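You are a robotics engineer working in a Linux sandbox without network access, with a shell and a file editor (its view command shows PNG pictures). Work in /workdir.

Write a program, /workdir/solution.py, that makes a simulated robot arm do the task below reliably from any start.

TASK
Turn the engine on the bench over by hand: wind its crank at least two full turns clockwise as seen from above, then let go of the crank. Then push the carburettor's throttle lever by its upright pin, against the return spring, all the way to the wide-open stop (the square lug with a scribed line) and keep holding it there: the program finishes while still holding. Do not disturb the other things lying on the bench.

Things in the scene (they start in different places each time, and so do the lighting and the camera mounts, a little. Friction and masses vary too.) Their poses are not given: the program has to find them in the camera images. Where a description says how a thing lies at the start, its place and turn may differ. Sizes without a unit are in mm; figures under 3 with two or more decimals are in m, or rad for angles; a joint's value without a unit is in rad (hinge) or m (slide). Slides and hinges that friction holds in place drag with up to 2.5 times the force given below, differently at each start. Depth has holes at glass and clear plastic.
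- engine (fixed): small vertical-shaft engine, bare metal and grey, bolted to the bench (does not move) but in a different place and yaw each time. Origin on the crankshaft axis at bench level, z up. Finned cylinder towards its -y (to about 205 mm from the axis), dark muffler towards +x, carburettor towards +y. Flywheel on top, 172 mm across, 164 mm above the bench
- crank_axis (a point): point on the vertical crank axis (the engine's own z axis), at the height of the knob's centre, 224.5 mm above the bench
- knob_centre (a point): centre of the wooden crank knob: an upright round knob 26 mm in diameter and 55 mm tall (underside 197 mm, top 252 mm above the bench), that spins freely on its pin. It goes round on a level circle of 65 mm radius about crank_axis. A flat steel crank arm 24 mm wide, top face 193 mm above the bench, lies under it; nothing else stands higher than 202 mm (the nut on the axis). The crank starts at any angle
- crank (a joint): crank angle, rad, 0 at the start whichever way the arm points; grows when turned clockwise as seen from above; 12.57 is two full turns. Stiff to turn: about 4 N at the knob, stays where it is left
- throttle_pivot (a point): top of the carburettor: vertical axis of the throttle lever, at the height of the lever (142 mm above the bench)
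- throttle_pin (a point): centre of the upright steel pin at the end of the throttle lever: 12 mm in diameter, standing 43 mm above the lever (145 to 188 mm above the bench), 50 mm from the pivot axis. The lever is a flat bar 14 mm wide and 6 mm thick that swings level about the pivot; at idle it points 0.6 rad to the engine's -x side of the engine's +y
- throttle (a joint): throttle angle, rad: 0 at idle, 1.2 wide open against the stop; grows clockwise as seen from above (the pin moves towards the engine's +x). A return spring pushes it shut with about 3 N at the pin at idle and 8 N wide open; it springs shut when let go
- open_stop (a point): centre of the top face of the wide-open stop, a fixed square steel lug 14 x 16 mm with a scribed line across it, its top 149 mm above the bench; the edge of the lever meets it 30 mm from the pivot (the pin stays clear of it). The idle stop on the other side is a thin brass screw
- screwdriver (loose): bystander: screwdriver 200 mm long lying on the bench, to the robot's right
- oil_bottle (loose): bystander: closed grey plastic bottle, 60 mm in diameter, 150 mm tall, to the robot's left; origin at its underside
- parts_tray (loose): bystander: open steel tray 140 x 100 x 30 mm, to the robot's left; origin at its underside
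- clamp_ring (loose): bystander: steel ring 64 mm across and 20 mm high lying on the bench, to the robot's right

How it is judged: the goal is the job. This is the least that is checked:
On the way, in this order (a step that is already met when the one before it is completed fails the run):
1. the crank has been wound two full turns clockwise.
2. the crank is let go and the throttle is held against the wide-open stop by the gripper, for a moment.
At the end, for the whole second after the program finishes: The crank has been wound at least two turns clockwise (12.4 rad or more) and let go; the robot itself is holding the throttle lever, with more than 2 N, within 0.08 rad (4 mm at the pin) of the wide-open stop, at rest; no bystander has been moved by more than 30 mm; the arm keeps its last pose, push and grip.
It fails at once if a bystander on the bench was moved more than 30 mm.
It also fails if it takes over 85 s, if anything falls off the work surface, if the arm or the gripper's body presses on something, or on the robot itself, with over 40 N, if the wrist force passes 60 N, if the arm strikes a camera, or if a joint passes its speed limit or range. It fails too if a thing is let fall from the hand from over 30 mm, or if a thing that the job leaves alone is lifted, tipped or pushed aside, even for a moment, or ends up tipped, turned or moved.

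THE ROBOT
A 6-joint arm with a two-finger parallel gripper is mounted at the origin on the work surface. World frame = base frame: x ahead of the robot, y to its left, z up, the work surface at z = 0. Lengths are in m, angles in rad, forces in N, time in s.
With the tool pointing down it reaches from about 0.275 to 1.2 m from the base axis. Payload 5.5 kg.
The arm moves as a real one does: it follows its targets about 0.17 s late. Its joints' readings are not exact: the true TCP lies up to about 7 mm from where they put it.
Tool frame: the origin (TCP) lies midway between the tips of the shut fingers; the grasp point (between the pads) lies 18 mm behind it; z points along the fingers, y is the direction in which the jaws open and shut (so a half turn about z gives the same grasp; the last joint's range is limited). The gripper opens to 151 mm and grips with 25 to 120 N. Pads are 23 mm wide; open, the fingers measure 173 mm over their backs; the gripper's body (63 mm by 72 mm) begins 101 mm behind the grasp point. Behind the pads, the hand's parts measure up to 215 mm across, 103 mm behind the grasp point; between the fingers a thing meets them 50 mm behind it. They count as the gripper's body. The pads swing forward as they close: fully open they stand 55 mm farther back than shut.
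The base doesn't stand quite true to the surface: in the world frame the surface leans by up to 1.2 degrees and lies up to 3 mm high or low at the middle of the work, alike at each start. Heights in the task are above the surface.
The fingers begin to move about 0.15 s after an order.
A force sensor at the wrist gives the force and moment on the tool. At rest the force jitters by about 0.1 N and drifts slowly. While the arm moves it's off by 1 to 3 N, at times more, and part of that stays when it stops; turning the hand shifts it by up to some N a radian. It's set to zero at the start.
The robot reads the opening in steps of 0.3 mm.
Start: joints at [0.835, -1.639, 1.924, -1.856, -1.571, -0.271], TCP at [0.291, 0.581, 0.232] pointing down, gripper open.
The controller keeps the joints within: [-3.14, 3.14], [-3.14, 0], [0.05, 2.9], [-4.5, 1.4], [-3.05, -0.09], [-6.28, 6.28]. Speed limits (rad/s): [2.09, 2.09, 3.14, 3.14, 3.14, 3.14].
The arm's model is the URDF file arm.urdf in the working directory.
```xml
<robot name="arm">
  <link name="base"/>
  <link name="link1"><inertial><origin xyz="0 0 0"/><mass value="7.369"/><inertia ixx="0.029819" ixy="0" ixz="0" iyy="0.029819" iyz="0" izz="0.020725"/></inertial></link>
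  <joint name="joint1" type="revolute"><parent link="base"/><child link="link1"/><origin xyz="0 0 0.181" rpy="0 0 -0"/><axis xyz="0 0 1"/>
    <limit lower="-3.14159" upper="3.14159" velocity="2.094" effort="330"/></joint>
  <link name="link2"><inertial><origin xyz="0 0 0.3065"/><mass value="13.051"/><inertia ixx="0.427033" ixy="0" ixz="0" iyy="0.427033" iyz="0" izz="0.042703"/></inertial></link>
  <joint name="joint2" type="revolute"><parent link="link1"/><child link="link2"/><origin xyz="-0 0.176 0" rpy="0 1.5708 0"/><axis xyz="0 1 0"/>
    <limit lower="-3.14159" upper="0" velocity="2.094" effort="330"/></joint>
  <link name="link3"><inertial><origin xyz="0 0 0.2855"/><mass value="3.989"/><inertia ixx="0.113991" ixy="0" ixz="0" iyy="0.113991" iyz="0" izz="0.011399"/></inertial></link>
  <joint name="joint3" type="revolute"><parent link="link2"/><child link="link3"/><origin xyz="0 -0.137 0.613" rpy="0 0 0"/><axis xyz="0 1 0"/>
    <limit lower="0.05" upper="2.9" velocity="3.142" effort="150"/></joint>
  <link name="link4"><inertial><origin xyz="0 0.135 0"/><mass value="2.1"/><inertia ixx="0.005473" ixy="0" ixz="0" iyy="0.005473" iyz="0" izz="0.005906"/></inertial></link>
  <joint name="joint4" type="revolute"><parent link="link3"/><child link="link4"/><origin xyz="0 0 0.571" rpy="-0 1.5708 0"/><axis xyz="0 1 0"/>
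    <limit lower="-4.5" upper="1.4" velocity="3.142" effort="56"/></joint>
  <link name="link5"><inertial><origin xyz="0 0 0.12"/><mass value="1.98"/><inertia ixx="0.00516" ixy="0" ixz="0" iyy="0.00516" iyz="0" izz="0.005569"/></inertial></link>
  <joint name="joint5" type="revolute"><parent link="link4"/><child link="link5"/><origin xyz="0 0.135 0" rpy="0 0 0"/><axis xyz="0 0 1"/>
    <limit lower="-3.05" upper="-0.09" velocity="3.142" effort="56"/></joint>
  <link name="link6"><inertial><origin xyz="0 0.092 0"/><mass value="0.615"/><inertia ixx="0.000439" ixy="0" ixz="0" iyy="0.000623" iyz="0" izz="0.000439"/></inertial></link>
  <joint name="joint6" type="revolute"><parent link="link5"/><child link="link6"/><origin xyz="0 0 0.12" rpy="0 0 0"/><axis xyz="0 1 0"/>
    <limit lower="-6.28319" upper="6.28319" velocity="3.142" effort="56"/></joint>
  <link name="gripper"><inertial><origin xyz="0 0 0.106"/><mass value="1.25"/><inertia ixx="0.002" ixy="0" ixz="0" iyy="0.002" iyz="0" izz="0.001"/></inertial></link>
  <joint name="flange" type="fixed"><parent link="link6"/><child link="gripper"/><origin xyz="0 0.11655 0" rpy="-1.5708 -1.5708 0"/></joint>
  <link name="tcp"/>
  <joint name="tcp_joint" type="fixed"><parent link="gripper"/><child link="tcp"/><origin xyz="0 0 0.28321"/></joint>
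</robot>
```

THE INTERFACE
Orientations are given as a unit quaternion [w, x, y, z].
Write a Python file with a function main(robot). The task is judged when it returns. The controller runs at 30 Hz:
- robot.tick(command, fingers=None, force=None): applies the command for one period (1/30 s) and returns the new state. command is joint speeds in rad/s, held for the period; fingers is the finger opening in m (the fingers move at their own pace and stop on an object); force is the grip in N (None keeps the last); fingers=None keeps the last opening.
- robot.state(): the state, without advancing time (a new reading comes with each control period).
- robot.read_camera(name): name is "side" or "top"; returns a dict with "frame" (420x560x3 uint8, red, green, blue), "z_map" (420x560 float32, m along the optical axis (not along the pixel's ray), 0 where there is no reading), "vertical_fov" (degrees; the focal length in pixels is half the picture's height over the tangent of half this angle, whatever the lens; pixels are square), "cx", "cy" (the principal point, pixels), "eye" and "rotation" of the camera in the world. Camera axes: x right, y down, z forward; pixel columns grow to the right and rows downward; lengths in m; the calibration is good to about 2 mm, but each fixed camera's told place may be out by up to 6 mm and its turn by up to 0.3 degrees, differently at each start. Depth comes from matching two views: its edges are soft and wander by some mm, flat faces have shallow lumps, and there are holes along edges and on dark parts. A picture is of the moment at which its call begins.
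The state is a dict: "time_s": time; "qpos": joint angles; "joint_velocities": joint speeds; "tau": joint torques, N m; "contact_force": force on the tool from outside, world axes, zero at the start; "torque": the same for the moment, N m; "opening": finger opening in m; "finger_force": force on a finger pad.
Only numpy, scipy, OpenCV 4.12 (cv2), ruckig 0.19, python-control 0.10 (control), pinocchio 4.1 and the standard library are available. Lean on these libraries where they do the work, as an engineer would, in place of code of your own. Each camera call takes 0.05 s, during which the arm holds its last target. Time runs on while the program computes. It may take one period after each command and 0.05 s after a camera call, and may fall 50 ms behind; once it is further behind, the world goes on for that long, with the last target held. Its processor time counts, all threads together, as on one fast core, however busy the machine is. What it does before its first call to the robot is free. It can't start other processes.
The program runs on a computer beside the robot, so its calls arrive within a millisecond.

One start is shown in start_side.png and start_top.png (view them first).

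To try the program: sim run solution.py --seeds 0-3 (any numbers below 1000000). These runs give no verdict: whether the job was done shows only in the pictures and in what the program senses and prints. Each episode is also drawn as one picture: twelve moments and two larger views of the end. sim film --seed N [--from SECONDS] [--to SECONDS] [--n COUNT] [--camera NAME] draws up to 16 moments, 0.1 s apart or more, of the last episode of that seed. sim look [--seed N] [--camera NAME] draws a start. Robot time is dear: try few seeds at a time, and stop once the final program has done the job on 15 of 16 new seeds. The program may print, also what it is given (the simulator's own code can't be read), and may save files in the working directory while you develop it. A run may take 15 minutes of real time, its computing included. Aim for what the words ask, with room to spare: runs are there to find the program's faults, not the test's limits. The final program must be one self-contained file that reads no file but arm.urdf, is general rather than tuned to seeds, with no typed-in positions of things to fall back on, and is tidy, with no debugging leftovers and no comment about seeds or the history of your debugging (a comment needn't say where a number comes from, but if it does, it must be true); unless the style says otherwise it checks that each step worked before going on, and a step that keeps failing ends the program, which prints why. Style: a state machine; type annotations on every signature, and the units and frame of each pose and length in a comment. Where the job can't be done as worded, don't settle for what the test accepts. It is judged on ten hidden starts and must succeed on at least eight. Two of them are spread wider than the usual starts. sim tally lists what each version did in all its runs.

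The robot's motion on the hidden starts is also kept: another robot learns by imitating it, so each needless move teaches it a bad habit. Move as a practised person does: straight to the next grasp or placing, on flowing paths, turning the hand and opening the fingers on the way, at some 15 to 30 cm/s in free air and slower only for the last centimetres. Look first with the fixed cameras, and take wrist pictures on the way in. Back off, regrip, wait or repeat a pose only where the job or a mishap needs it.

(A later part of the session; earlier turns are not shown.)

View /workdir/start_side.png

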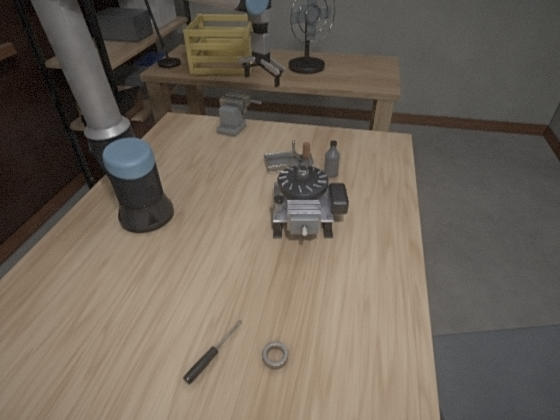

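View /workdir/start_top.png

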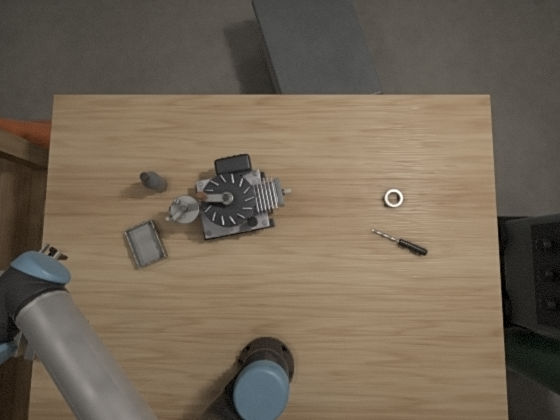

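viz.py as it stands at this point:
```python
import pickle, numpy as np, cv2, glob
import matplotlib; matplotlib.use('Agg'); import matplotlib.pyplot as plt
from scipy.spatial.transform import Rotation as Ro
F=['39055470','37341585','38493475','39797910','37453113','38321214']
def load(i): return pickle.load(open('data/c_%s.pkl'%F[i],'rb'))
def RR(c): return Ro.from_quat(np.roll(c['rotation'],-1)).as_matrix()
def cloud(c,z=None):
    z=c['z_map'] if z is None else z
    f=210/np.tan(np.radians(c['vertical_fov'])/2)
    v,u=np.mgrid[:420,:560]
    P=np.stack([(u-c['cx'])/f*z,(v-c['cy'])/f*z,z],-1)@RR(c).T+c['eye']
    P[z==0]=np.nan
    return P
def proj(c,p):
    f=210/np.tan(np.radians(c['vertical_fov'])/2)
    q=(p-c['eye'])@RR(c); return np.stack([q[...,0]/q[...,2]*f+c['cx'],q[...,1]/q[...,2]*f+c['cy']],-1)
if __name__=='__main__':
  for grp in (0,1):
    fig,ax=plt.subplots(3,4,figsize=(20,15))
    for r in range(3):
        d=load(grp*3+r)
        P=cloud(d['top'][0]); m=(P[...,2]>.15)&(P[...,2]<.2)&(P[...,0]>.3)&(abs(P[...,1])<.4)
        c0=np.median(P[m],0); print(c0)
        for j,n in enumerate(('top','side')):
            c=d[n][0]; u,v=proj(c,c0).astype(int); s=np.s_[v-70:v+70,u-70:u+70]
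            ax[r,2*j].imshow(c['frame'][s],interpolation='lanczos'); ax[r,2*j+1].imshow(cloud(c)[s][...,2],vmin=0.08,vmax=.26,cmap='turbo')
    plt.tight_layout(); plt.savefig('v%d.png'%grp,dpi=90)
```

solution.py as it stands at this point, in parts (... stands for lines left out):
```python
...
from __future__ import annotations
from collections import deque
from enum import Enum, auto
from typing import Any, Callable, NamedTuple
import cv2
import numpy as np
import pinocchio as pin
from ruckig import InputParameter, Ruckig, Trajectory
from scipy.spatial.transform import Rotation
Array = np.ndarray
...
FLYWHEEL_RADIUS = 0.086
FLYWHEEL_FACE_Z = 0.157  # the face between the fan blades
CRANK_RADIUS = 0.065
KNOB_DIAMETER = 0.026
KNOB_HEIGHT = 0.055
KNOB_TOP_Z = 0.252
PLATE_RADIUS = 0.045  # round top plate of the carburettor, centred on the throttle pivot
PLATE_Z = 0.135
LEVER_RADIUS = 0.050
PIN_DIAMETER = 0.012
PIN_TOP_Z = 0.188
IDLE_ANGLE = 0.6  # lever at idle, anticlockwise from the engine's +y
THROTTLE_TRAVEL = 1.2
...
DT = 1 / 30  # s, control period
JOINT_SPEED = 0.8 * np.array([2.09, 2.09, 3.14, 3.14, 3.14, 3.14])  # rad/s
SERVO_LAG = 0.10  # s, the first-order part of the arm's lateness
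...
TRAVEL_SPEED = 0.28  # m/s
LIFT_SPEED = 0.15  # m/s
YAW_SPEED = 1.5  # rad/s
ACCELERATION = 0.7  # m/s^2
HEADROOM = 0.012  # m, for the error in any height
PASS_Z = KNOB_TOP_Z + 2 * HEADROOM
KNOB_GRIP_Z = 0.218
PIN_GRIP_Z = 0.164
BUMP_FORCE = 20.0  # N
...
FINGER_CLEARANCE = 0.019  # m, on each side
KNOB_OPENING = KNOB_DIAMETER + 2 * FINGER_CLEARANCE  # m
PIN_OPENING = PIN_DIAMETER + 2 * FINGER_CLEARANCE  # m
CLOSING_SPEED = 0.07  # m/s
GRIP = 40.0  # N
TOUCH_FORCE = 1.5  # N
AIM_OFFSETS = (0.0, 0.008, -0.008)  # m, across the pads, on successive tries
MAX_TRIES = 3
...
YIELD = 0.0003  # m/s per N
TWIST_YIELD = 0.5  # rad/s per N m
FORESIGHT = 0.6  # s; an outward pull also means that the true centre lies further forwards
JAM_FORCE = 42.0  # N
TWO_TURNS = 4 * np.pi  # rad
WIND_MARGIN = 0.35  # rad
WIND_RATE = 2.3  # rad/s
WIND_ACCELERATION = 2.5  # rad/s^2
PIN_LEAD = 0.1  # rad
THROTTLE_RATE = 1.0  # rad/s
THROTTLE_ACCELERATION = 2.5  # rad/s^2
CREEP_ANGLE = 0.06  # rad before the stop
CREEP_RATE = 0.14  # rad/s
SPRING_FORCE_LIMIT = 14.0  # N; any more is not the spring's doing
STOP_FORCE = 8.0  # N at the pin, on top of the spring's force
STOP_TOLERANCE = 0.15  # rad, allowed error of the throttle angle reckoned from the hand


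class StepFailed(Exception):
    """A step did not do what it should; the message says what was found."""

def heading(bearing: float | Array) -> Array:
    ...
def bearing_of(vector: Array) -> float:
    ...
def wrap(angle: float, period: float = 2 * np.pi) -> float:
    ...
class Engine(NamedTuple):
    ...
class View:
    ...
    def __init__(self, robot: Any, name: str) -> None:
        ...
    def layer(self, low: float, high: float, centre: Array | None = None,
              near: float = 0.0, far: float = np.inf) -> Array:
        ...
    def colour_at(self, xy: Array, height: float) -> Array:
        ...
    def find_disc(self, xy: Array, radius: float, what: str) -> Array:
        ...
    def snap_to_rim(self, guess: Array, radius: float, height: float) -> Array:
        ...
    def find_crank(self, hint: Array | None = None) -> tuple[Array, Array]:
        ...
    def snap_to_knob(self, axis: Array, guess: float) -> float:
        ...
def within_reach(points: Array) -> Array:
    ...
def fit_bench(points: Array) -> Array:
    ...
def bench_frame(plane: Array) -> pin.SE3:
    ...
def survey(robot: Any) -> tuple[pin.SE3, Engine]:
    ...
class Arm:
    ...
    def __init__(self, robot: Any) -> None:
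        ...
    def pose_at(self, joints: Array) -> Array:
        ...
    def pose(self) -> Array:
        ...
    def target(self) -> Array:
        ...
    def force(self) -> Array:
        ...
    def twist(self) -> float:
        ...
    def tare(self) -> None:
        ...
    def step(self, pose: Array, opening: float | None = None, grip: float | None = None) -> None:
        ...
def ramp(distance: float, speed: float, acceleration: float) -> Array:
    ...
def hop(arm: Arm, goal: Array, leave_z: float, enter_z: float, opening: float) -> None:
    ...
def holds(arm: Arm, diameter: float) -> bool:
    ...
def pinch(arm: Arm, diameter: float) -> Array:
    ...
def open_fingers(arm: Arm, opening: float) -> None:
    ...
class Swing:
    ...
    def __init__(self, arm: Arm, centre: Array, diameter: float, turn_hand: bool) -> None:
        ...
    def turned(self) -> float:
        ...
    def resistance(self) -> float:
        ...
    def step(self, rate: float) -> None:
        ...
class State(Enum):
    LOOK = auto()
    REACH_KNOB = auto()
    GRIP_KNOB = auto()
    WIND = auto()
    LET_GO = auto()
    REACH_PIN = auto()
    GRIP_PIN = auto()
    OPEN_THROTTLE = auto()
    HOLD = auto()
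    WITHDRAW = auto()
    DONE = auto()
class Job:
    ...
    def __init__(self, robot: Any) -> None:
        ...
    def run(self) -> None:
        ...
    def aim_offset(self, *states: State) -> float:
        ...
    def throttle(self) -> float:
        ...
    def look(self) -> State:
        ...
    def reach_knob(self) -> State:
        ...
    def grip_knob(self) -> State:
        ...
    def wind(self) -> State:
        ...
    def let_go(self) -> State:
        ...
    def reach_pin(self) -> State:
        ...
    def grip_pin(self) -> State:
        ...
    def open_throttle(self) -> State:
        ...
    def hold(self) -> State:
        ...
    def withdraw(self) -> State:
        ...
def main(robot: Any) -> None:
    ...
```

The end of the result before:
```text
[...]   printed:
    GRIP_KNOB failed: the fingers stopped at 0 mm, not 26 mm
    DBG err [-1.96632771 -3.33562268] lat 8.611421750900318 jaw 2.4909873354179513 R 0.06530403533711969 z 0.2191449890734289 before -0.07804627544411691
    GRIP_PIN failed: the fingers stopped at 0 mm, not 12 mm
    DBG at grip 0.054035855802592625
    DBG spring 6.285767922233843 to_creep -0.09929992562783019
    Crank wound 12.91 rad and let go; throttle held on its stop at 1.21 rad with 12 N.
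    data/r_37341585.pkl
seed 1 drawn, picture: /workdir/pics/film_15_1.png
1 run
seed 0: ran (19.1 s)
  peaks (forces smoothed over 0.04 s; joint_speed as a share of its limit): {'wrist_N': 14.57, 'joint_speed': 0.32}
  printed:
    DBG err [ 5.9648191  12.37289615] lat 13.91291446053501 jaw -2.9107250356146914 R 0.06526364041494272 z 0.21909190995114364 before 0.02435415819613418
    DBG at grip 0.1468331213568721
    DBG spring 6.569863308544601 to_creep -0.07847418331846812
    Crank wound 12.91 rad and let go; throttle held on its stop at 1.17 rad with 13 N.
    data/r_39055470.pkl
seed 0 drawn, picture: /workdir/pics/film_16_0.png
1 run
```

```bash
cd /workdir; sed -i 's/^STOP_FORCE = 8.0/STOP_FORCE = 10.0/' solution.py; cat > t6.py <<'E'
from viz import *
import solution as S
fig,ax=plt.subplots(2,4,figsize=(20,10))
for j,i in enumerate((2,3,4,5)):
    d=pickle.load(open('data/r_%s.pkl'%F[i],'rb')); C=[c for n,c in d['C']]
    class Rb:
        L=list(C)
        def read_camera(s,n): return s.L.pop(0)
    b,e=S.survey(Rb())
    for r,c in enumerate((C[2],C[-2])):
        u,v=proj(c,b.act(np.r_[e.pivot,.155])); a=ax[r,j]; a.imshow(np.clip(c['frame']*1.4,0,255).astype(np.uint8),interpolation='lanczos'); a.set_xlim(u-28,u+28); a.set_ylim(v+22,v-34)
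plt.tight_layout(); plt.savefig('v0.png',dpi=70)
E
python3 t6.py; awk 'length>100' solution.py; sed -n '1,85p;300,600p' solution.py
```

View /workdir/v0.png

```text
"""Wind an engine's crank two turns, let go, then hold its throttle wide open.

Units: m, rad, N, s throughout.
Frames:
  world  the robot's base frame.
  bench  the world frame tilted and shifted so that z = 0 is the bench top.
  tool   origin at the TCP, z along the fingers, y along the travel of the jaws.
A hand pose is [x, y, z, yaw]: the TCP in the bench frame (m) with the fingers square to the
bench, and the bearing of the tool's y axis (rad). Bearings are anticlockwise from the bench
frame's x axis as seen from above, so turning clockwise makes them fall.
"""
from __future__ import annotations

from collections import deque
from enum import Enum, auto
from typing import Any, Callable, NamedTuple

import cv2
import numpy as np
import pinocchio as pin
from ruckig import InputParameter, Ruckig, Trajectory
from scipy.spatial.transform import Rotation

Array = np.ndarray

# The engine: sizes in m, heights (_Z) in m in the bench frame, angles in rad.
FLYWHEEL_RADIUS = 0.086
FLYWHEEL_FACE_Z = 0.157  # the face between the fan blades
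CRANK_RADIUS = 0.065
KNOB_DIAMETER = 0.026
KNOB_HEIGHT = 0.055
KNOB_TOP_Z = 0.252
PLATE_RADIUS = 0.045  # round top plate of the carburettor, centred on the throttle pivot
PLATE_Z = 0.135
LEVER_RADIUS = 0.050
PIN_DIAMETER = 0.012
PIN_TOP_Z = 0.188
IDLE_ANGLE = 0.6  # lever at idle, anticlockwise from the engine's +y
THROTTLE_TRAVEL = 1.2

# The robot.
DT = 1 / 30  # s, control period
JOINT_SPEED = 0.8 * np.array([2.09, 2.09, 3.14, 3.14, 3.14, 3.14])  # rad/s
SERVO_LAG = 0.10  # s, the first-order part of the arm's lateness

# Free moves: heights of the TCP in m, bench frame.
TRAVEL_SPEED = 0.28  # m/s
LIFT_SPEED = 0.15  # m/s
YAW_SPEED = 1.5  # rad/s
ACCELERATION = 0.7  # m/s^2
HEADROOM = 0.012  # m, for the error in any height
PASS_Z = KNOB_TOP_Z + 2 * HEADROOM
KNOB_GRIP_Z = 0.218
PIN_GRIP_Z = 0.164
BUMP_FORCE = 20.0  # N

# Gripping.
FINGER_CLEARANCE = 0.019  # m, on each side
KNOB_OPENING = KNOB_DIAMETER + 2 * FINGER_CLEARANCE  # m
PIN_OPENING = PIN_DIAMETER + 2 * FINGER_CLEARANCE  # m
CLOSING_SPEED = 0.07  # m/s
GRIP = 40.0  # N
TOUCH_FORCE = 1.5  # N
AIM_OFFSETS = (0.0, 0.008, -0.008)  # m, across the pads, on successive tries
MAX_TRIES = 3

# Winding and pushing.
YIELD = 0.0003  # m/s per N
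TWIST_YIELD = 0.5  # rad/s per N m
FORESIGHT = 0.6  # s; an outward pull also means that the true centre lies further forwards
JAM_FORCE = 42.0  # N
TWO_TURNS = 4 * np.pi  # rad
WIND_MARGIN = 0.35  # rad
WIND_RATE = 2.3  # rad/s
WIND_ACCELERATION = 2.5  # rad/s^2
PIN_LEAD = 0.1  # rad
THROTTLE_RATE = 1.0  # rad/s
THROTTLE_ACCELERATION = 2.5  # rad/s^2
CREEP_ANGLE = 0.06  # rad before the stop
CREEP_RATE = 0.14  # rad/s
SPRING_FORCE_LIMIT = 14.0  # N; any more is not the spring's doing
STOP_FORCE = 10.0  # N at the pin, on top of the spring's force
STOP_TOLERANCE = 0.15  # rad, allowed error of the throttle angle reckoned from the hand


        goal = self.bench * pin.SE3(np.c_[np.cross(jaws, down), jaws, down], np.array(pose[:3]))
        joints = self.joints.copy()
        for _ in range(3):
            pin.framesForwardKinematics(self.model, self.data, joints)
            error = pin.log6(self.data.oMf[self.tcp].actInv(goal)).vector
            jacobian = pin.computeFrameJacobian(self.model, self.data, joints, self.tcp)
            joints += np.linalg.solve(jacobian, error)
        if (np.any(joints < self.model.lowerPositionLimit + 0.03)
                or np.any(joints > self.model.upperPositionLimit - 0.03)):
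            raise StepFailed("the path leaves the range of the joints")
        speeds = (joints - self.joints) / DT
        speeds /= max(1.0, np.max(np.abs(speeds) / JOINT_SPEED))
        self.joints += speeds * DT
        self.state = self.robot.tick(speeds, fingers=opening, force=grip)


def ramp(distance: float, speed: float, acceleration: float) -> Array:
    """Jerk-limited travel from rest to rest over a distance (m or rad), one value per period."""
    request = InputParameter(1)
    request.current_position = [0.0]
    request.target_position = [distance]
    request.max_velocity = [speed]
    request.max_acceleration = [acceleration]
    request.max_jerk = [5 * acceleration]
    trajectory = Trajectory(1)
    Ruckig(1).calculate(request, trajectory)
    times = np.linspace(0, trajectory.duration, int(trajectory.duration / DT) + 2)
    return np.array([trajectory.at_time(t)[0][0] for t in times])


def hop(arm: Arm, goal: Array, leave_z: float, enter_z: float, opening: float) -> None:
    """Arch over the knob to a hand pose (m, rad, bench frame) with the fingers at opening (m).

    Rise, travel and descent overlap; the hand moves sideways only once it is above leave_z and
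    is lined up with the goal before it sinks below enter_z (m, bench frame).
    """
    start = arm.target()
    way = np.array([*(goal - start)[:2], 0.0, wrap(goal[3] - start[3], np.pi)])
    length = max(np.linalg.norm(way[:2]), abs(way[3]) * TRAVEL_SPEED / YAW_SPEED, 1e-3)  # m
    summit = max(PASS_Z, start[2], goal[2])
    rise = ramp(summit - start[2], LIFT_SPEED, ACCELERATION)
    travel = ramp(length, TRAVEL_SPEED, ACCELERATION)
    descent = ramp(summit - goal[2], LIFT_SPEED, ACCELERATION)
    travel_from = int(np.sum(start[2] + rise < leave_z))  # periods, as are the next two
    lined_up = travel_from + int(np.sum(travel < length - 0.004))
    descent_from = max(travel_from, lined_up - int(np.sum(summit - descent > enter_z)))
    for i in range(max(len(rise), travel_from + len(travel), descent_from + len(descent))):
        pose = start + way * travel.take(i - travel_from, mode="clip") / length
        pose[2] += rise.take(i, mode="clip") - descent.take(i - descent_from, mode="clip")
        arm.step(pose, opening)
        if np.linalg.norm(arm.force()) > BUMP_FORCE:
            raise StepFailed("the hand touched something on its way")


def holds(arm: Arm, diameter: float) -> bool:
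    """Whether the fingers are squeezing something of this diameter (m)."""
    return abs(arm.state["opening"] - diameter) < 0.005 and arm.state["finger_force"] > GRIP / 3


def pinch(arm: Arm, diameter: float) -> Array:
    """Close gently on an upright peg of a diameter (m) that gives way along the jaws.

    Returns where the peg stood (xy, m, bench frame), from the opening at the first touch.
    """
    pose = arm.target()
    jaws = heading(pose[3])
    order = arm.state["opening"]  # m
    offset = None  # m along the jaws
    for _ in range(int(2.0 / DT)):
        order = max(0.0, order - CLOSING_SPEED * DT)
        arm.step(pose, order, GRIP)
        gap = (arm.state["opening"] - diameter) / 2  # m, from each pad to a centred peg
        push = arm.force()[:2] @ jaws  # N
        if gap > 0.75 * FINGER_CLEARANCE:
            arm.tare()
        elif offset is None and abs(push) > TOUCH_FORCE:
            offset = np.sign(push) * max(0.0, gap + CLOSING_SPEED * DT / 4)
        if holds(arm, diameter) and gap < 0.0005:
            return pose[:2] + (offset or 0.0) * jaws
    raise StepFailed(f"the fingers stopped at {arm.state['opening'] * 1000:.0f} mm, "
                     f"not {diameter * 1000:.0f} mm")


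def open_fingers(arm: Arm, opening: float) -> None:
    """Stand still until the fingers are well on their way to an opening (m)."""
    pose = arm.target()
    for _ in range(int(1.5 / DT)):
        arm.step(pose, opening)
        if arm.state["opening"] > opening - 0.015 and arm.state["finger_force"] < 1.0:
            return
    raise StepFailed("the fingers did not open")


class Swing:
    """Leads a gripped peg clockwise round an upright axis.

    Radial and vertical force mean that the circle is misplaced, so the circle yields to them.
    """

    def __init__(self, arm: Arm, centre: Array, diameter: float, turn_hand: bool) -> None:
        start = arm.target()
        self.arm = arm
        self.diameter = diameter  # m, of the peg
        self.turn_hand = turn_hand
        self.centre = centre.copy()  # xy, m, bench frame
        self.radius = float(np.linalg.norm(start[:2] - centre))  # m
        self.height, self.yaw = start[2:]  # m and rad, bench frame
        self.start_bearing = bearing_of(start[:2] - centre)  # rad, bench frame
        self.ordered = 0.0  # rad clockwise

    def turned(self) -> float:
        """Measured clockwise turn so far (rad)."""
        bearing = bearing_of(self.arm.pose()[:2] - self.centre)
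        return self.ordered + wrap(self.start_bearing - self.ordered - bearing)

    def resistance(self) -> float:
        """Moment about the axis that opposes the swing, as a force at the peg (N)."""
        backwards = heading(self.start_bearing - self.turned() + np.pi / 2)
        return float(self.arm.force()[:2] @ backwards + self.arm.twist() / self.radius)

    def step(self, rate: float) -> None:
        """Swing clockwise at rate (rad/s) for one period."""
        force = self.arm.force()  # N, bench frame
        if not holds(self.arm, self.diameter):
            raise StepFailed("the grip was lost")
        if np.linalg.norm(force) > JAM_FORCE:
            raise StepFailed(f"it binds with {np.linalg.norm(force):.0f} N")
        outwards, forwards = heading(self.start_bearing - self.turned() - np.array([0, np.pi / 2]))
        give = YIELD * DT * (force[:2] @ outwards)  # m
        self.centre += 0.8 * give * (outwards + FORESIGHT * rate * forwards)
        self.radius += 0.2 * give
        self.height += 0.7 * YIELD * DT * force[2]
        if self.turn_hand:
            # Twist means the hand has turned more than the peg: swivel the circle about the peg.
            swivel = TWIST_YIELD * DT * self.arm.twist()  # rad
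            self.centre += swivel * self.radius * forwards
            self.ordered -= swivel
        self.ordered += rate * DT
        # Aiming ahead along the tangent keeps the lagging arm from cutting inside the circle.
        lead = SERVO_LAG * rate  # rad
        bearing = self.start_bearing - self.ordered
        xy = self.centre + self.radius * (heading(bearing) + lead * heading(bearing - np.pi / 2))
        yaw = self.yaw - (self.ordered + lead if self.turn_hand else 0.0)
        self.arm.step(np.array([*xy, self.height, yaw]), 0.0)


# ---------------------------------------------------------------- the job

class State(Enum):
    LOOK = auto()
    REACH_KNOB = auto()
    GRIP_KNOB = auto()
    WIND = auto()
    LET_GO = auto()
    REACH_PIN = auto()
    GRIP_PIN = auto()
    OPEN_THROTTLE = auto()
    HOLD = auto()
    WITHDRAW = auto()
    DONE = auto()


class Job:
    """The state machine: each state's method returns the next state or raises StepFailed."""

    engine: Engine
    swing: Swing

    def __init__(self, robot: Any) -> None:
        self.robot = robot
        self.arm = Arm(robot)
        self.lookout = self.arm.joints.copy()  # rad; the cameras see past the arm from here
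        self.failures = dict.fromkeys(State, 0)
        self.wound = 0.0  # rad, clockwise turn of the crank
        self.camera_error = np.zeros(2)  # m, bench frame: felt place minus seen place
        self.throttle_at_grip = 0.0  # rad
        self.hold_force = 0.0  # N at the pin

    def run(self) -> None:
        steps: dict[State, Callable[[], State]] = {
            State.LOOK: self.look, State.REACH_KNOB: self.reach_knob,
            State.GRIP_KNOB: self.grip_knob, State.WIND: self.wind, State.LET_GO: self.let_go,
            State.REACH_PIN: self.reach_pin, State.GRIP_PIN: self.grip_pin,
            State.OPEN_THROTTLE: self.open_throttle, State.HOLD: self.hold,
            State.WITHDRAW: self.withdraw}
        state = State.LOOK
        while state is not State.DONE:
            try:
                state = steps[state]()
            except StepFailed as reason:
                print(f"{state.name} failed: {reason}")
                self.failures[state] += 1
                if self.failures[state] == MAX_TRIES:
                    print(f"Giving up: {state.name} failed {MAX_TRIES} times.")
                    return
                if state is not State.LOOK:
                    state = State.WITHDRAW

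    def aim_offset(self, *states: State) -> float:
        """Shift across the pads (m), different after each failure of these states."""
        return AIM_OFFSETS[sum(self.failures[state] for state in states) % len(AIM_OFFSETS)]

    def throttle(self) -> float:
        """Throttle angle (rad) while the pin is held."""
        return self.throttle_at_grip + self.swing.turned()

    def look(self) -> State:
        self.arm.bench, self.engine = survey(self.robot)
        return State.REACH_PIN if self.wound >= TWO_TURNS + WIND_MARGIN / 2 else State.REACH_KNOB

    def reach_knob(self) -> State:
        """Straddle the knob with the jaws along its path, so that it can centre itself."""
        bearing = self.engine.knob_bearing
        radius = CRANK_RADIUS + self.aim_offset(State.GRIP_KNOB, State.WIND)
        xy = self.engine.axis + radius * heading(bearing)  # m, bench frame
        hop(self.arm, np.array([*xy, KNOB_GRIP_Z, bearing + np.pi / 2]),
            0.0, KNOB_TOP_Z + HEADROOM, KNOB_OPENING)
        return State.GRIP_KNOB

    def grip_knob(self) -> State:
        knob = pinch(self.arm, KNOB_DIAMETER)  # xy, m, bench frame
        centre = knob - CRANK_RADIUS * heading(self.engine.knob_bearing)
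        self.swing = Swing(self.arm, centre, KNOB_DIAMETER, turn_hand=False)
        self.wound += wrap(self.engine.knob_bearing - self.swing.start_bearing)
        return State.WIND

    def wind(self) -> State:
        """Wind the crank, and learn from the feel of it where the engine really stands."""
        before = self.wound
        forces, twists = [], []
        angles = ramp(TWO_TURNS + WIND_MARGIN - before, WIND_RATE, WIND_ACCELERATION)
        for rate in np.diff(angles) / DT:
            self.swing.step(rate)
            self.wound = before + self.swing.turned()
            forces.append(self.arm.force())
            twists.append(self.arm.twist())
        if self.wound < TWO_TURNS + WIND_MARGIN / 2:
            raise StepFailed(f"the crank has turned only {self.wound:.2f} rad")
        if self.wound - before > np.pi:
            # The twist per unit force tells how far off the middle of the pads the knob sits.
            fx, fy, _ = np.transpose(forces)
            lever = np.linalg.lstsq(np.c_[fy, -fx, np.ones_like(fx)], twists, rcond=None)[0][:2]
            across = heading(self.swing.yaw + np.pi / 2)
            self.camera_error = self.swing.centre + (lever @ across) * across - self.engine.axis
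        return State.LET_GO

    def let_go(self) -> State:
        open_fingers(self.arm, PIN_OPENING)
        return State.REACH_PIN

    def reach_pin(self) -> State:
        """Straddle the pin a little ahead of idle, so that closing draws it off the idle screw."""
        bearing = self.engine.idle_bearing - PIN_LEAD
        radius = LEVER_RADIUS + self.aim_offset(State.GRIP_PIN, State.OPEN_THROTTLE, State.HOLD)
        xy = self.engine.pivot + self.camera_error + radius * heading(bearing)  # m, bench frame
        hop(self.arm, np.array([*xy, PIN_GRIP_Z, bearing + np.pi / 2]),
            KNOB_TOP_Z, PIN_TOP_Z + HEADROOM, PIN_OPENING)
        return State.GRIP_PIN

    def grip_pin(self) -> State:
        idle = pinch(self.arm, PIN_DIAMETER)  # xy, m, bench frame
        pivot = idle - LEVER_RADIUS * heading(self.engine.idle_bearing)
        self.swing = Swing(self.arm, pivot, PIN_DIAMETER, turn_hand=True)
        self.throttle_at_grip = max(0.0, wrap(self.engine.idle_bearing - self.swing.start_bearing))
        return State.OPEN_THROTTLE

    def open_throttle(self) -> State:
        """Swing the lever nearly open, then creep on until the stop adds to the spring's force."""
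        rate = 0.0  # rad/s
        spring = 0.0  # N at the pin
        for _ in range(int(6.0 / DT)):
            to_creep = THROTTLE_TRAVEL - CREEP_ANGLE - self.throttle_at_grip - self.swing.ordered
            resistance = self.swing.resistance()  # N
            if to_creep > CREEP_ANGLE:
                spring = min(resistance, SPRING_FORCE_LIMIT)
            if resistance > spring + STOP_FORCE / 2:
                self.hold_force = spring + STOP_FORCE
                return State.HOLD
            if self.throttle() > THROTTLE_TRAVEL + STOP_TOLERANCE:
                break
            braking = np.sqrt(CREEP_RATE ** 2 + 2 * THROTTLE_ACCELERATION * max(to_creep, 0.0))
            rate = min(rate + THROTTLE_ACCELERATION * DT, THROTTLE_RATE, braking)
            self.swing.step(rate)
        raise StepFailed("the lever did not meet its stop")

    def hold(self) -> State:
        """Settle the push against the stop until the lever stands still under it."""
        recent: deque[float] = deque(maxlen=int(0.3 / DT))  # throttle angles, rad
        for _ in range(int(5.0 / DT)):
            shortfall = self.hold_force - self.swing.resistance()  # N
            self.swing.step(YIELD * shortfall / LEVER_RADIUS)
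            recent.append(self.throttle())
            if abs(shortfall) > STOP_FORCE / 4:
                recent.clear()
            elif len(recent) == recent.maxlen and np.ptp(recent) < 0.005:
                break
        else:
            raise StepFailed("the push against the stop did not settle")
        if abs(self.throttle() - THROTTLE_TRAVEL) > STOP_TOLERANCE:
            raise StepFailed(f"the lever stopped at {self.throttle():.2f} rad")
        self.arm.step(self.arm.target())
```

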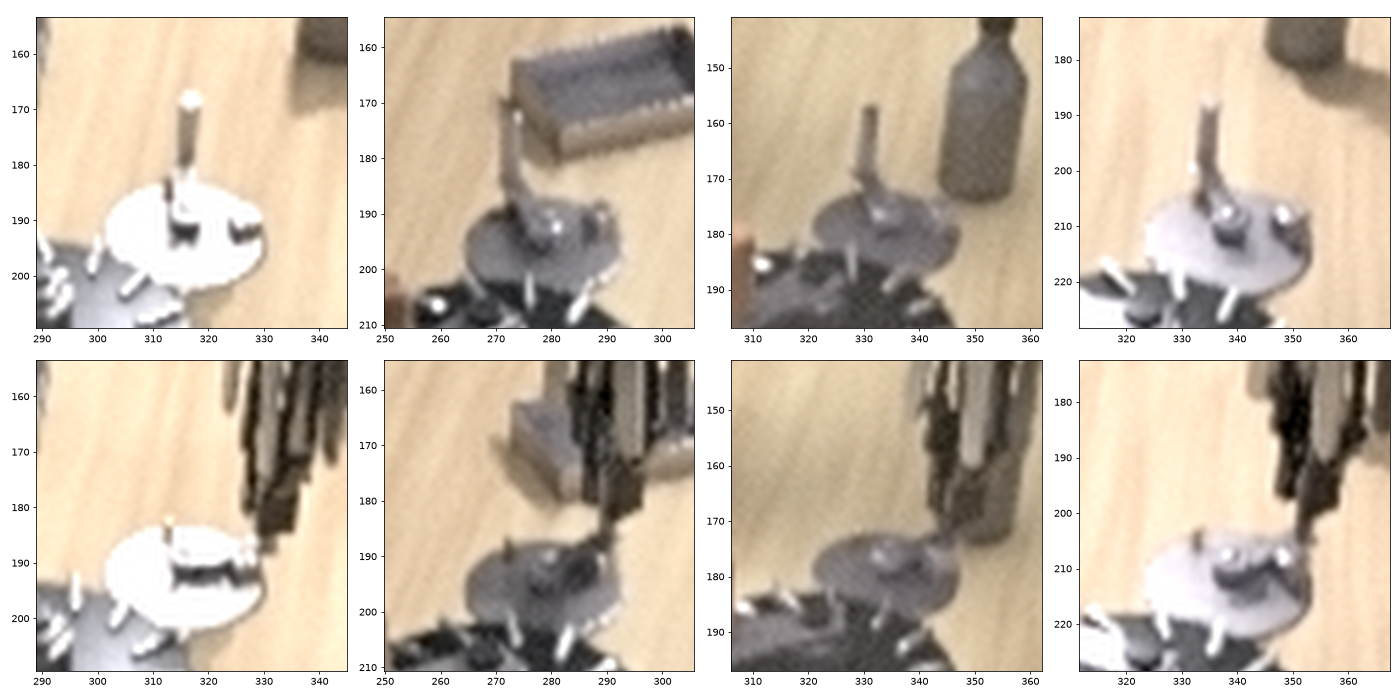

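```bash
cd /workdir; sim run solution.py --seeds 100-107
```

```text
seed 100: ran (18.2 s)
  peaks (forces smoothed over 0.04 s; joint_speed as a share of its limit): {'wrist_N': 14.57, 'joint_speed': 0.35}
  printed:
    Crank wound 12.92 rad and let go; throttle held on its stop at 1.19 rad with 14 N.
seed 101: ran (19.17 s)
  peaks (forces smoothed over 0.04 s; joint_speed as a share of its limit): {'wrist_N': 16.19, 'joint_speed': 0.34}
  printed:
    Crank wound 12.91 rad and let go; throttle held on its stop at 1.17 rad with 16 N.
seed 102: ran (18.73 s)
  peaks (forces smoothed over 0.04 s; joint_speed as a share of its limit): {'wrist_N': 16.01, 'joint_speed': 0.58}
  printed:
    Crank wound 12.91 rad and let go; throttle held on its stop at 1.17 rad with 17 N.
seed 103: ran (19.1 s)
  peaks (forces smoothed over 0.04 s; joint_speed as a share of its limit): {'wrist_N': 17.24, 'joint_speed': 0.37}
  printed:
    Crank wound 12.91 rad and let go; throttle held on its stop at 1.17 rad with 16 N.
seed 104: ran (19.0 s)
  peaks (forces smoothed over 0.04 s; joint_speed as a share of its limit): {'wrist_N': 22.56, 'joint_speed': 0.34}
  printed:
    Crank wound 12.91 rad and let go; throttle held on its stop at 1.18 rad with 16 N.
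seed 105: ran (18.6 s)
  peaks (forces smoothed over 0.04 s; joint_speed as a share of its limit): {'wrist_N': 16.33, 'joint_speed': 0.57}
  printed:
    Crank wound 12.91 rad and let go; throttle held on its stop at 1.17 rad with 17 N.
seed 106: ran (19.57 s)
  peaks (forces smoothed over 0.04 s; joint_speed as a share of its limit): {'wrist_N': 16.14, 'joint_speed': 0.34}
  printed:
    Crank wound 12.91 rad and let go; throttle held on its stop at 1.17 rad with 16 N.
seed 107: ran (19.0 s)
  peaks (forces smoothed over 0.04 s; joint_speed as a share of its limit): {'wrist_N': 16.54, 'joint_speed': 0.57}
  printed:
    Crank wound 12.91 rad and let go; throttle held on its stop at 1.16 rad with 17 N.
seed 100 drawn, picture: /workdir/pics/film_24_100.png
seed 101 drawn, picture: /workdir/pics/film_24_101.png
seed 102 drawn, picture: /workdir/pics/film_24_102.png
seed 103 drawn, picture: /workdir/pics/film_24_103.png
seed 104 drawn, picture: /workdir/pics/film_24_104.png
seed 105 drawn, picture: /workdir/pics/film_24_105.png
seed 106 drawn, picture: /workdir/pics/film_24_106.png
seed 107 drawn, picture: /workdir/pics/film_24_107.png
8 run
```

```bash
cd /workdir; sim run solution.py --seeds 108-115 | grep -v drawn; sim tally | tail -15; python3 - <<'E'
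import cv2,glob,numpy as np
T=[]
for s in range(100,116):
    im=cv2.imread(glob.glob('pics/film_*_%d.png'%s)[0]); a=im[:225,:300]; b=im[450:675,900:1200]
    t=cv2.resize(np.hstack([a[55:,70:235],b[55:,70:235]]),None,fx=1.5,fy=1.5,interpolation=cv2.INTER_CUBIC); cv2.putText(t,str(s),(3,245),0,.6,(0,0,255),2); T.append(cv2.copyMakeBorder(t,3,3,5,5,0))
cv2.imwrite('v0.png',np.vstack([np.hstack(T[i:i+4]) for i in range(0,16,4)]))
E
```

View /workdir/v0.png

View /workdir/pics/film_24_104.png

```text
seed 108: ran (17.93 s)
  peaks (forces smoothed over 0.04 s; joint_speed as a share of its limit): {'wrist_N': 14.85, 'joint_speed': 0.39}
  printed:
    Crank wound 12.92 rad and let go; throttle held on its stop at 1.17 rad with 15 N.
seed 109: ran (18.4 s)
  peaks (forces smoothed over 0.04 s; joint_speed as a share of its limit): {'wrist_N': 28.5, 'joint_speed': 0.59}
  printed:
    Crank wound 12.91 rad and let go; throttle held on its stop at 1.17 rad with 16 N.
seed 110: ran (18.73 s)
  peaks (forces smoothed over 0.04 s; joint_speed as a share of its limit): {'wrist_N': 16.72, 'joint_speed': 0.37}
  printed:
    Crank wound 12.91 rad and let go; throttle held on its stop at 1.18 rad with 17 N.
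seed 111: ran (18.93 s)
  peaks (forces smoothed over 0.04 s; joint_speed as a share of its limit): {'wrist_N': 16.84, 'joint_speed': 0.59}
  printed:
    Crank wound 12.91 rad and let go; throttle held on its stop at 1.17 rad with 17 N.
seed 112: ran (18.7 s)
  peaks (forces smoothed over 0.04 s; joint_speed as a share of its limit): {'wrist_N': 15.36, 'joint_speed': 0.32}
  printed:
    Crank wound 12.91 rad and let go; throttle held on its stop at 1.20 rad with 15 N.
seed 113: ran (19.37 s)
  peaks (forces smoothed over 0.04 s; joint_speed as a share of its limit): {'wrist_N': 16.91, 'joint_speed': 0.35}
  printed:
    Crank wound 12.91 rad and let go; throttle held on its stop at 1.17 rad with 16 N.
seed 114: ran (19.73 s)
  peaks (forces smoothed over 0.04 s; joint_speed as a share of its limit): {'wrist_N': 16.26, 'joint_speed': 0.54}
  printed:
    Crank wound 12.91 rad and let go; throttle held on its stop at 1.19 rad with 17 N.
seed 115: ran (19.4 s)
  peaks (forces smoothed over 0.04 s; joint_speed as a share of its limit): {'wrist_N': 16.79, 'joint_speed': 0.35}
  printed:
    Crank wound 12.91 rad and let go; throttle held on its stop at 1.18 rad with 16 N.
8 run
version 1, cap.py: 6 runs, on seeds 0-5; peak wrist force 0 N, highest fall 0 mm, largest shift of a thing to be left alone 0 mm
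version 2, dev_id.py: 1 runs, on seeds 1; peak wrist force 26 N, highest fall 0 mm, largest shift of a thing to be left alone 0 mm
version 3, dev.py: 2 runs, on seeds 0-1; peak wrist force 32 N, highest fall 0 mm, largest shift of a thing to be left alone 0 mm
version 4, dev.py: 4 runs, on seeds 2-5; peak wrist force 16 N, highest fall 0 mm, largest shift of a thing to be left alone 0 mm
version 5, dev_a.py: 1 runs, on seeds 0; peak wrist force 14 N, highest fall 0 mm, largest shift of a thing to be left alone 0 mm
version 6, dev_b.py: 1 runs, on seeds 1; peak wrist force 15 N, highest fall 0 mm, largest shift of a thing to be left alone 0 mm
version 7, dev_c.py: 1 runs, on seeds 0; peak wrist force 15 N, highest fall 0 mm, largest shift of a thing to be left alone 0 mm
version 8, solution.py as it stands: 16 runs, on seeds 100-115; peak wrist force 28 N, highest fall 0 mm, largest shift of a thing to be left alone 0 mm
```

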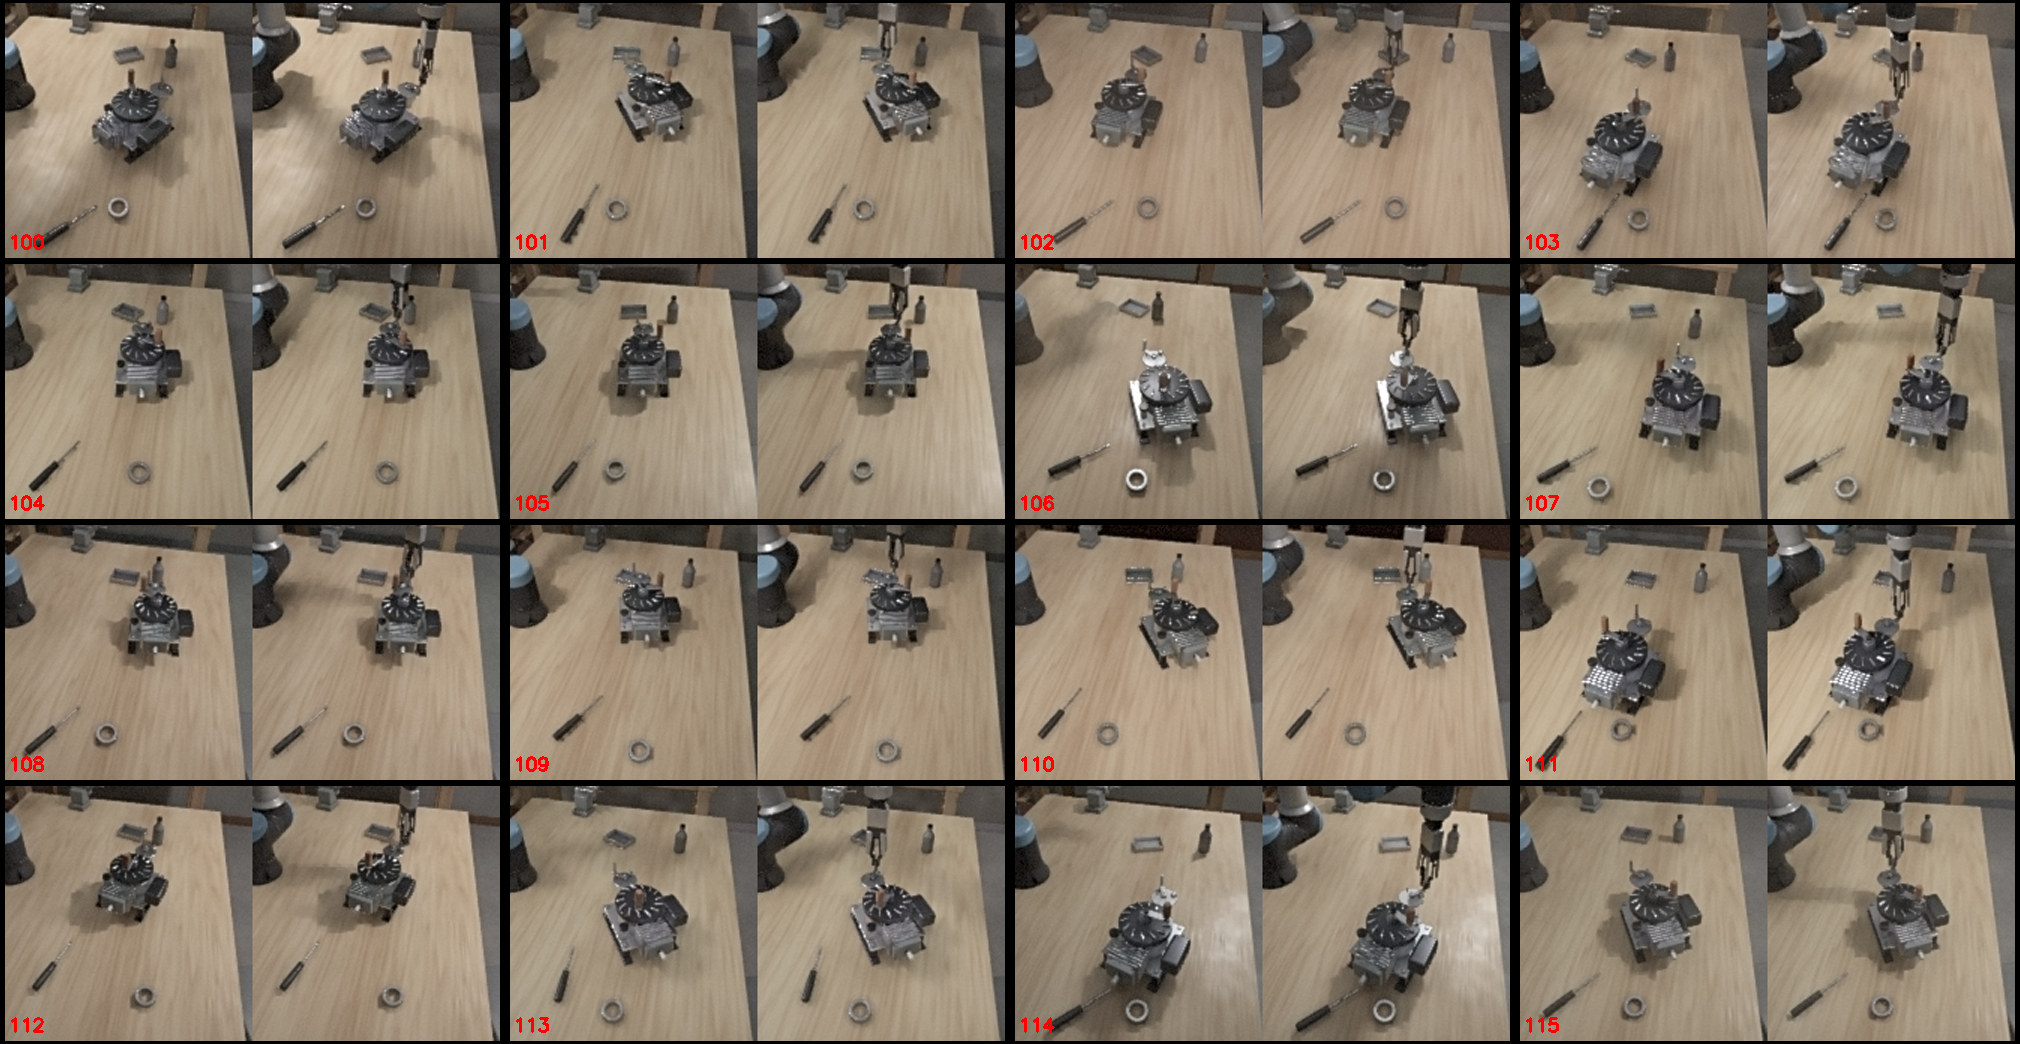

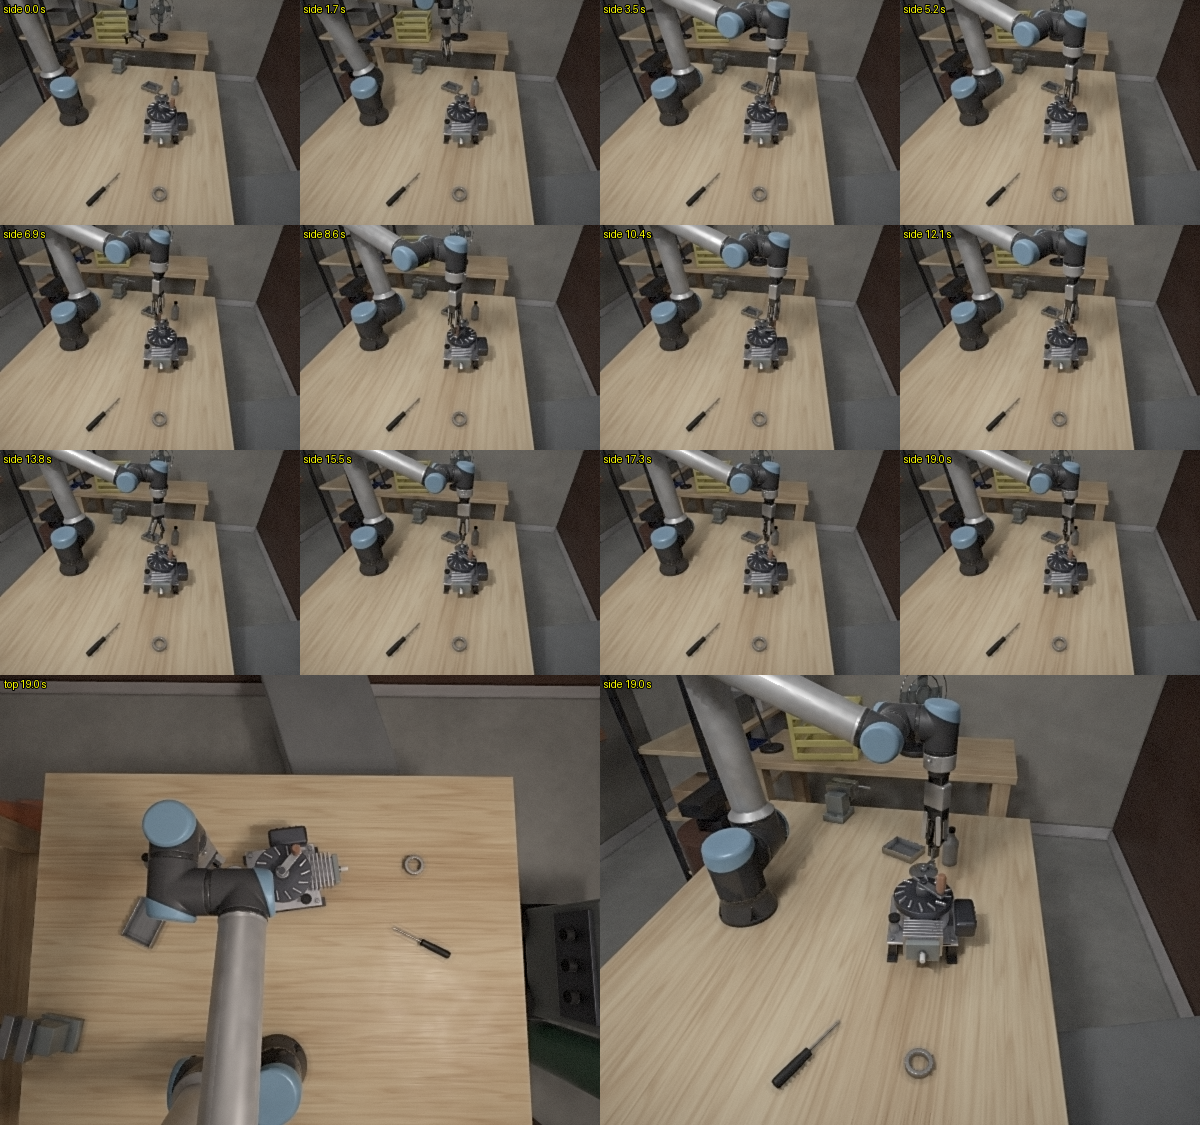

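```bash
cd /workdir; rm -rf data __pycache__ cap.py viz.py p1.py p2.py pl.py t.py t[2-6].py base.py rest.py idt.py inj.py logw.py dbg.py dev.py dev_*.py v[0-2].png; grep -niE "dbg|seed|pickle" solution.py; python3 -B -c "import solution"; ls; sim tally | tail -1
```

```text
arm.urdf
pics
solution.py
start_side.png
start_top.png
version 8, solution.py as it stands: 16 runs, on seeds 100-115; peak wrist force 28 N, highest fall 0 mm, largest shift of a thing to be left alone 0 mm
```

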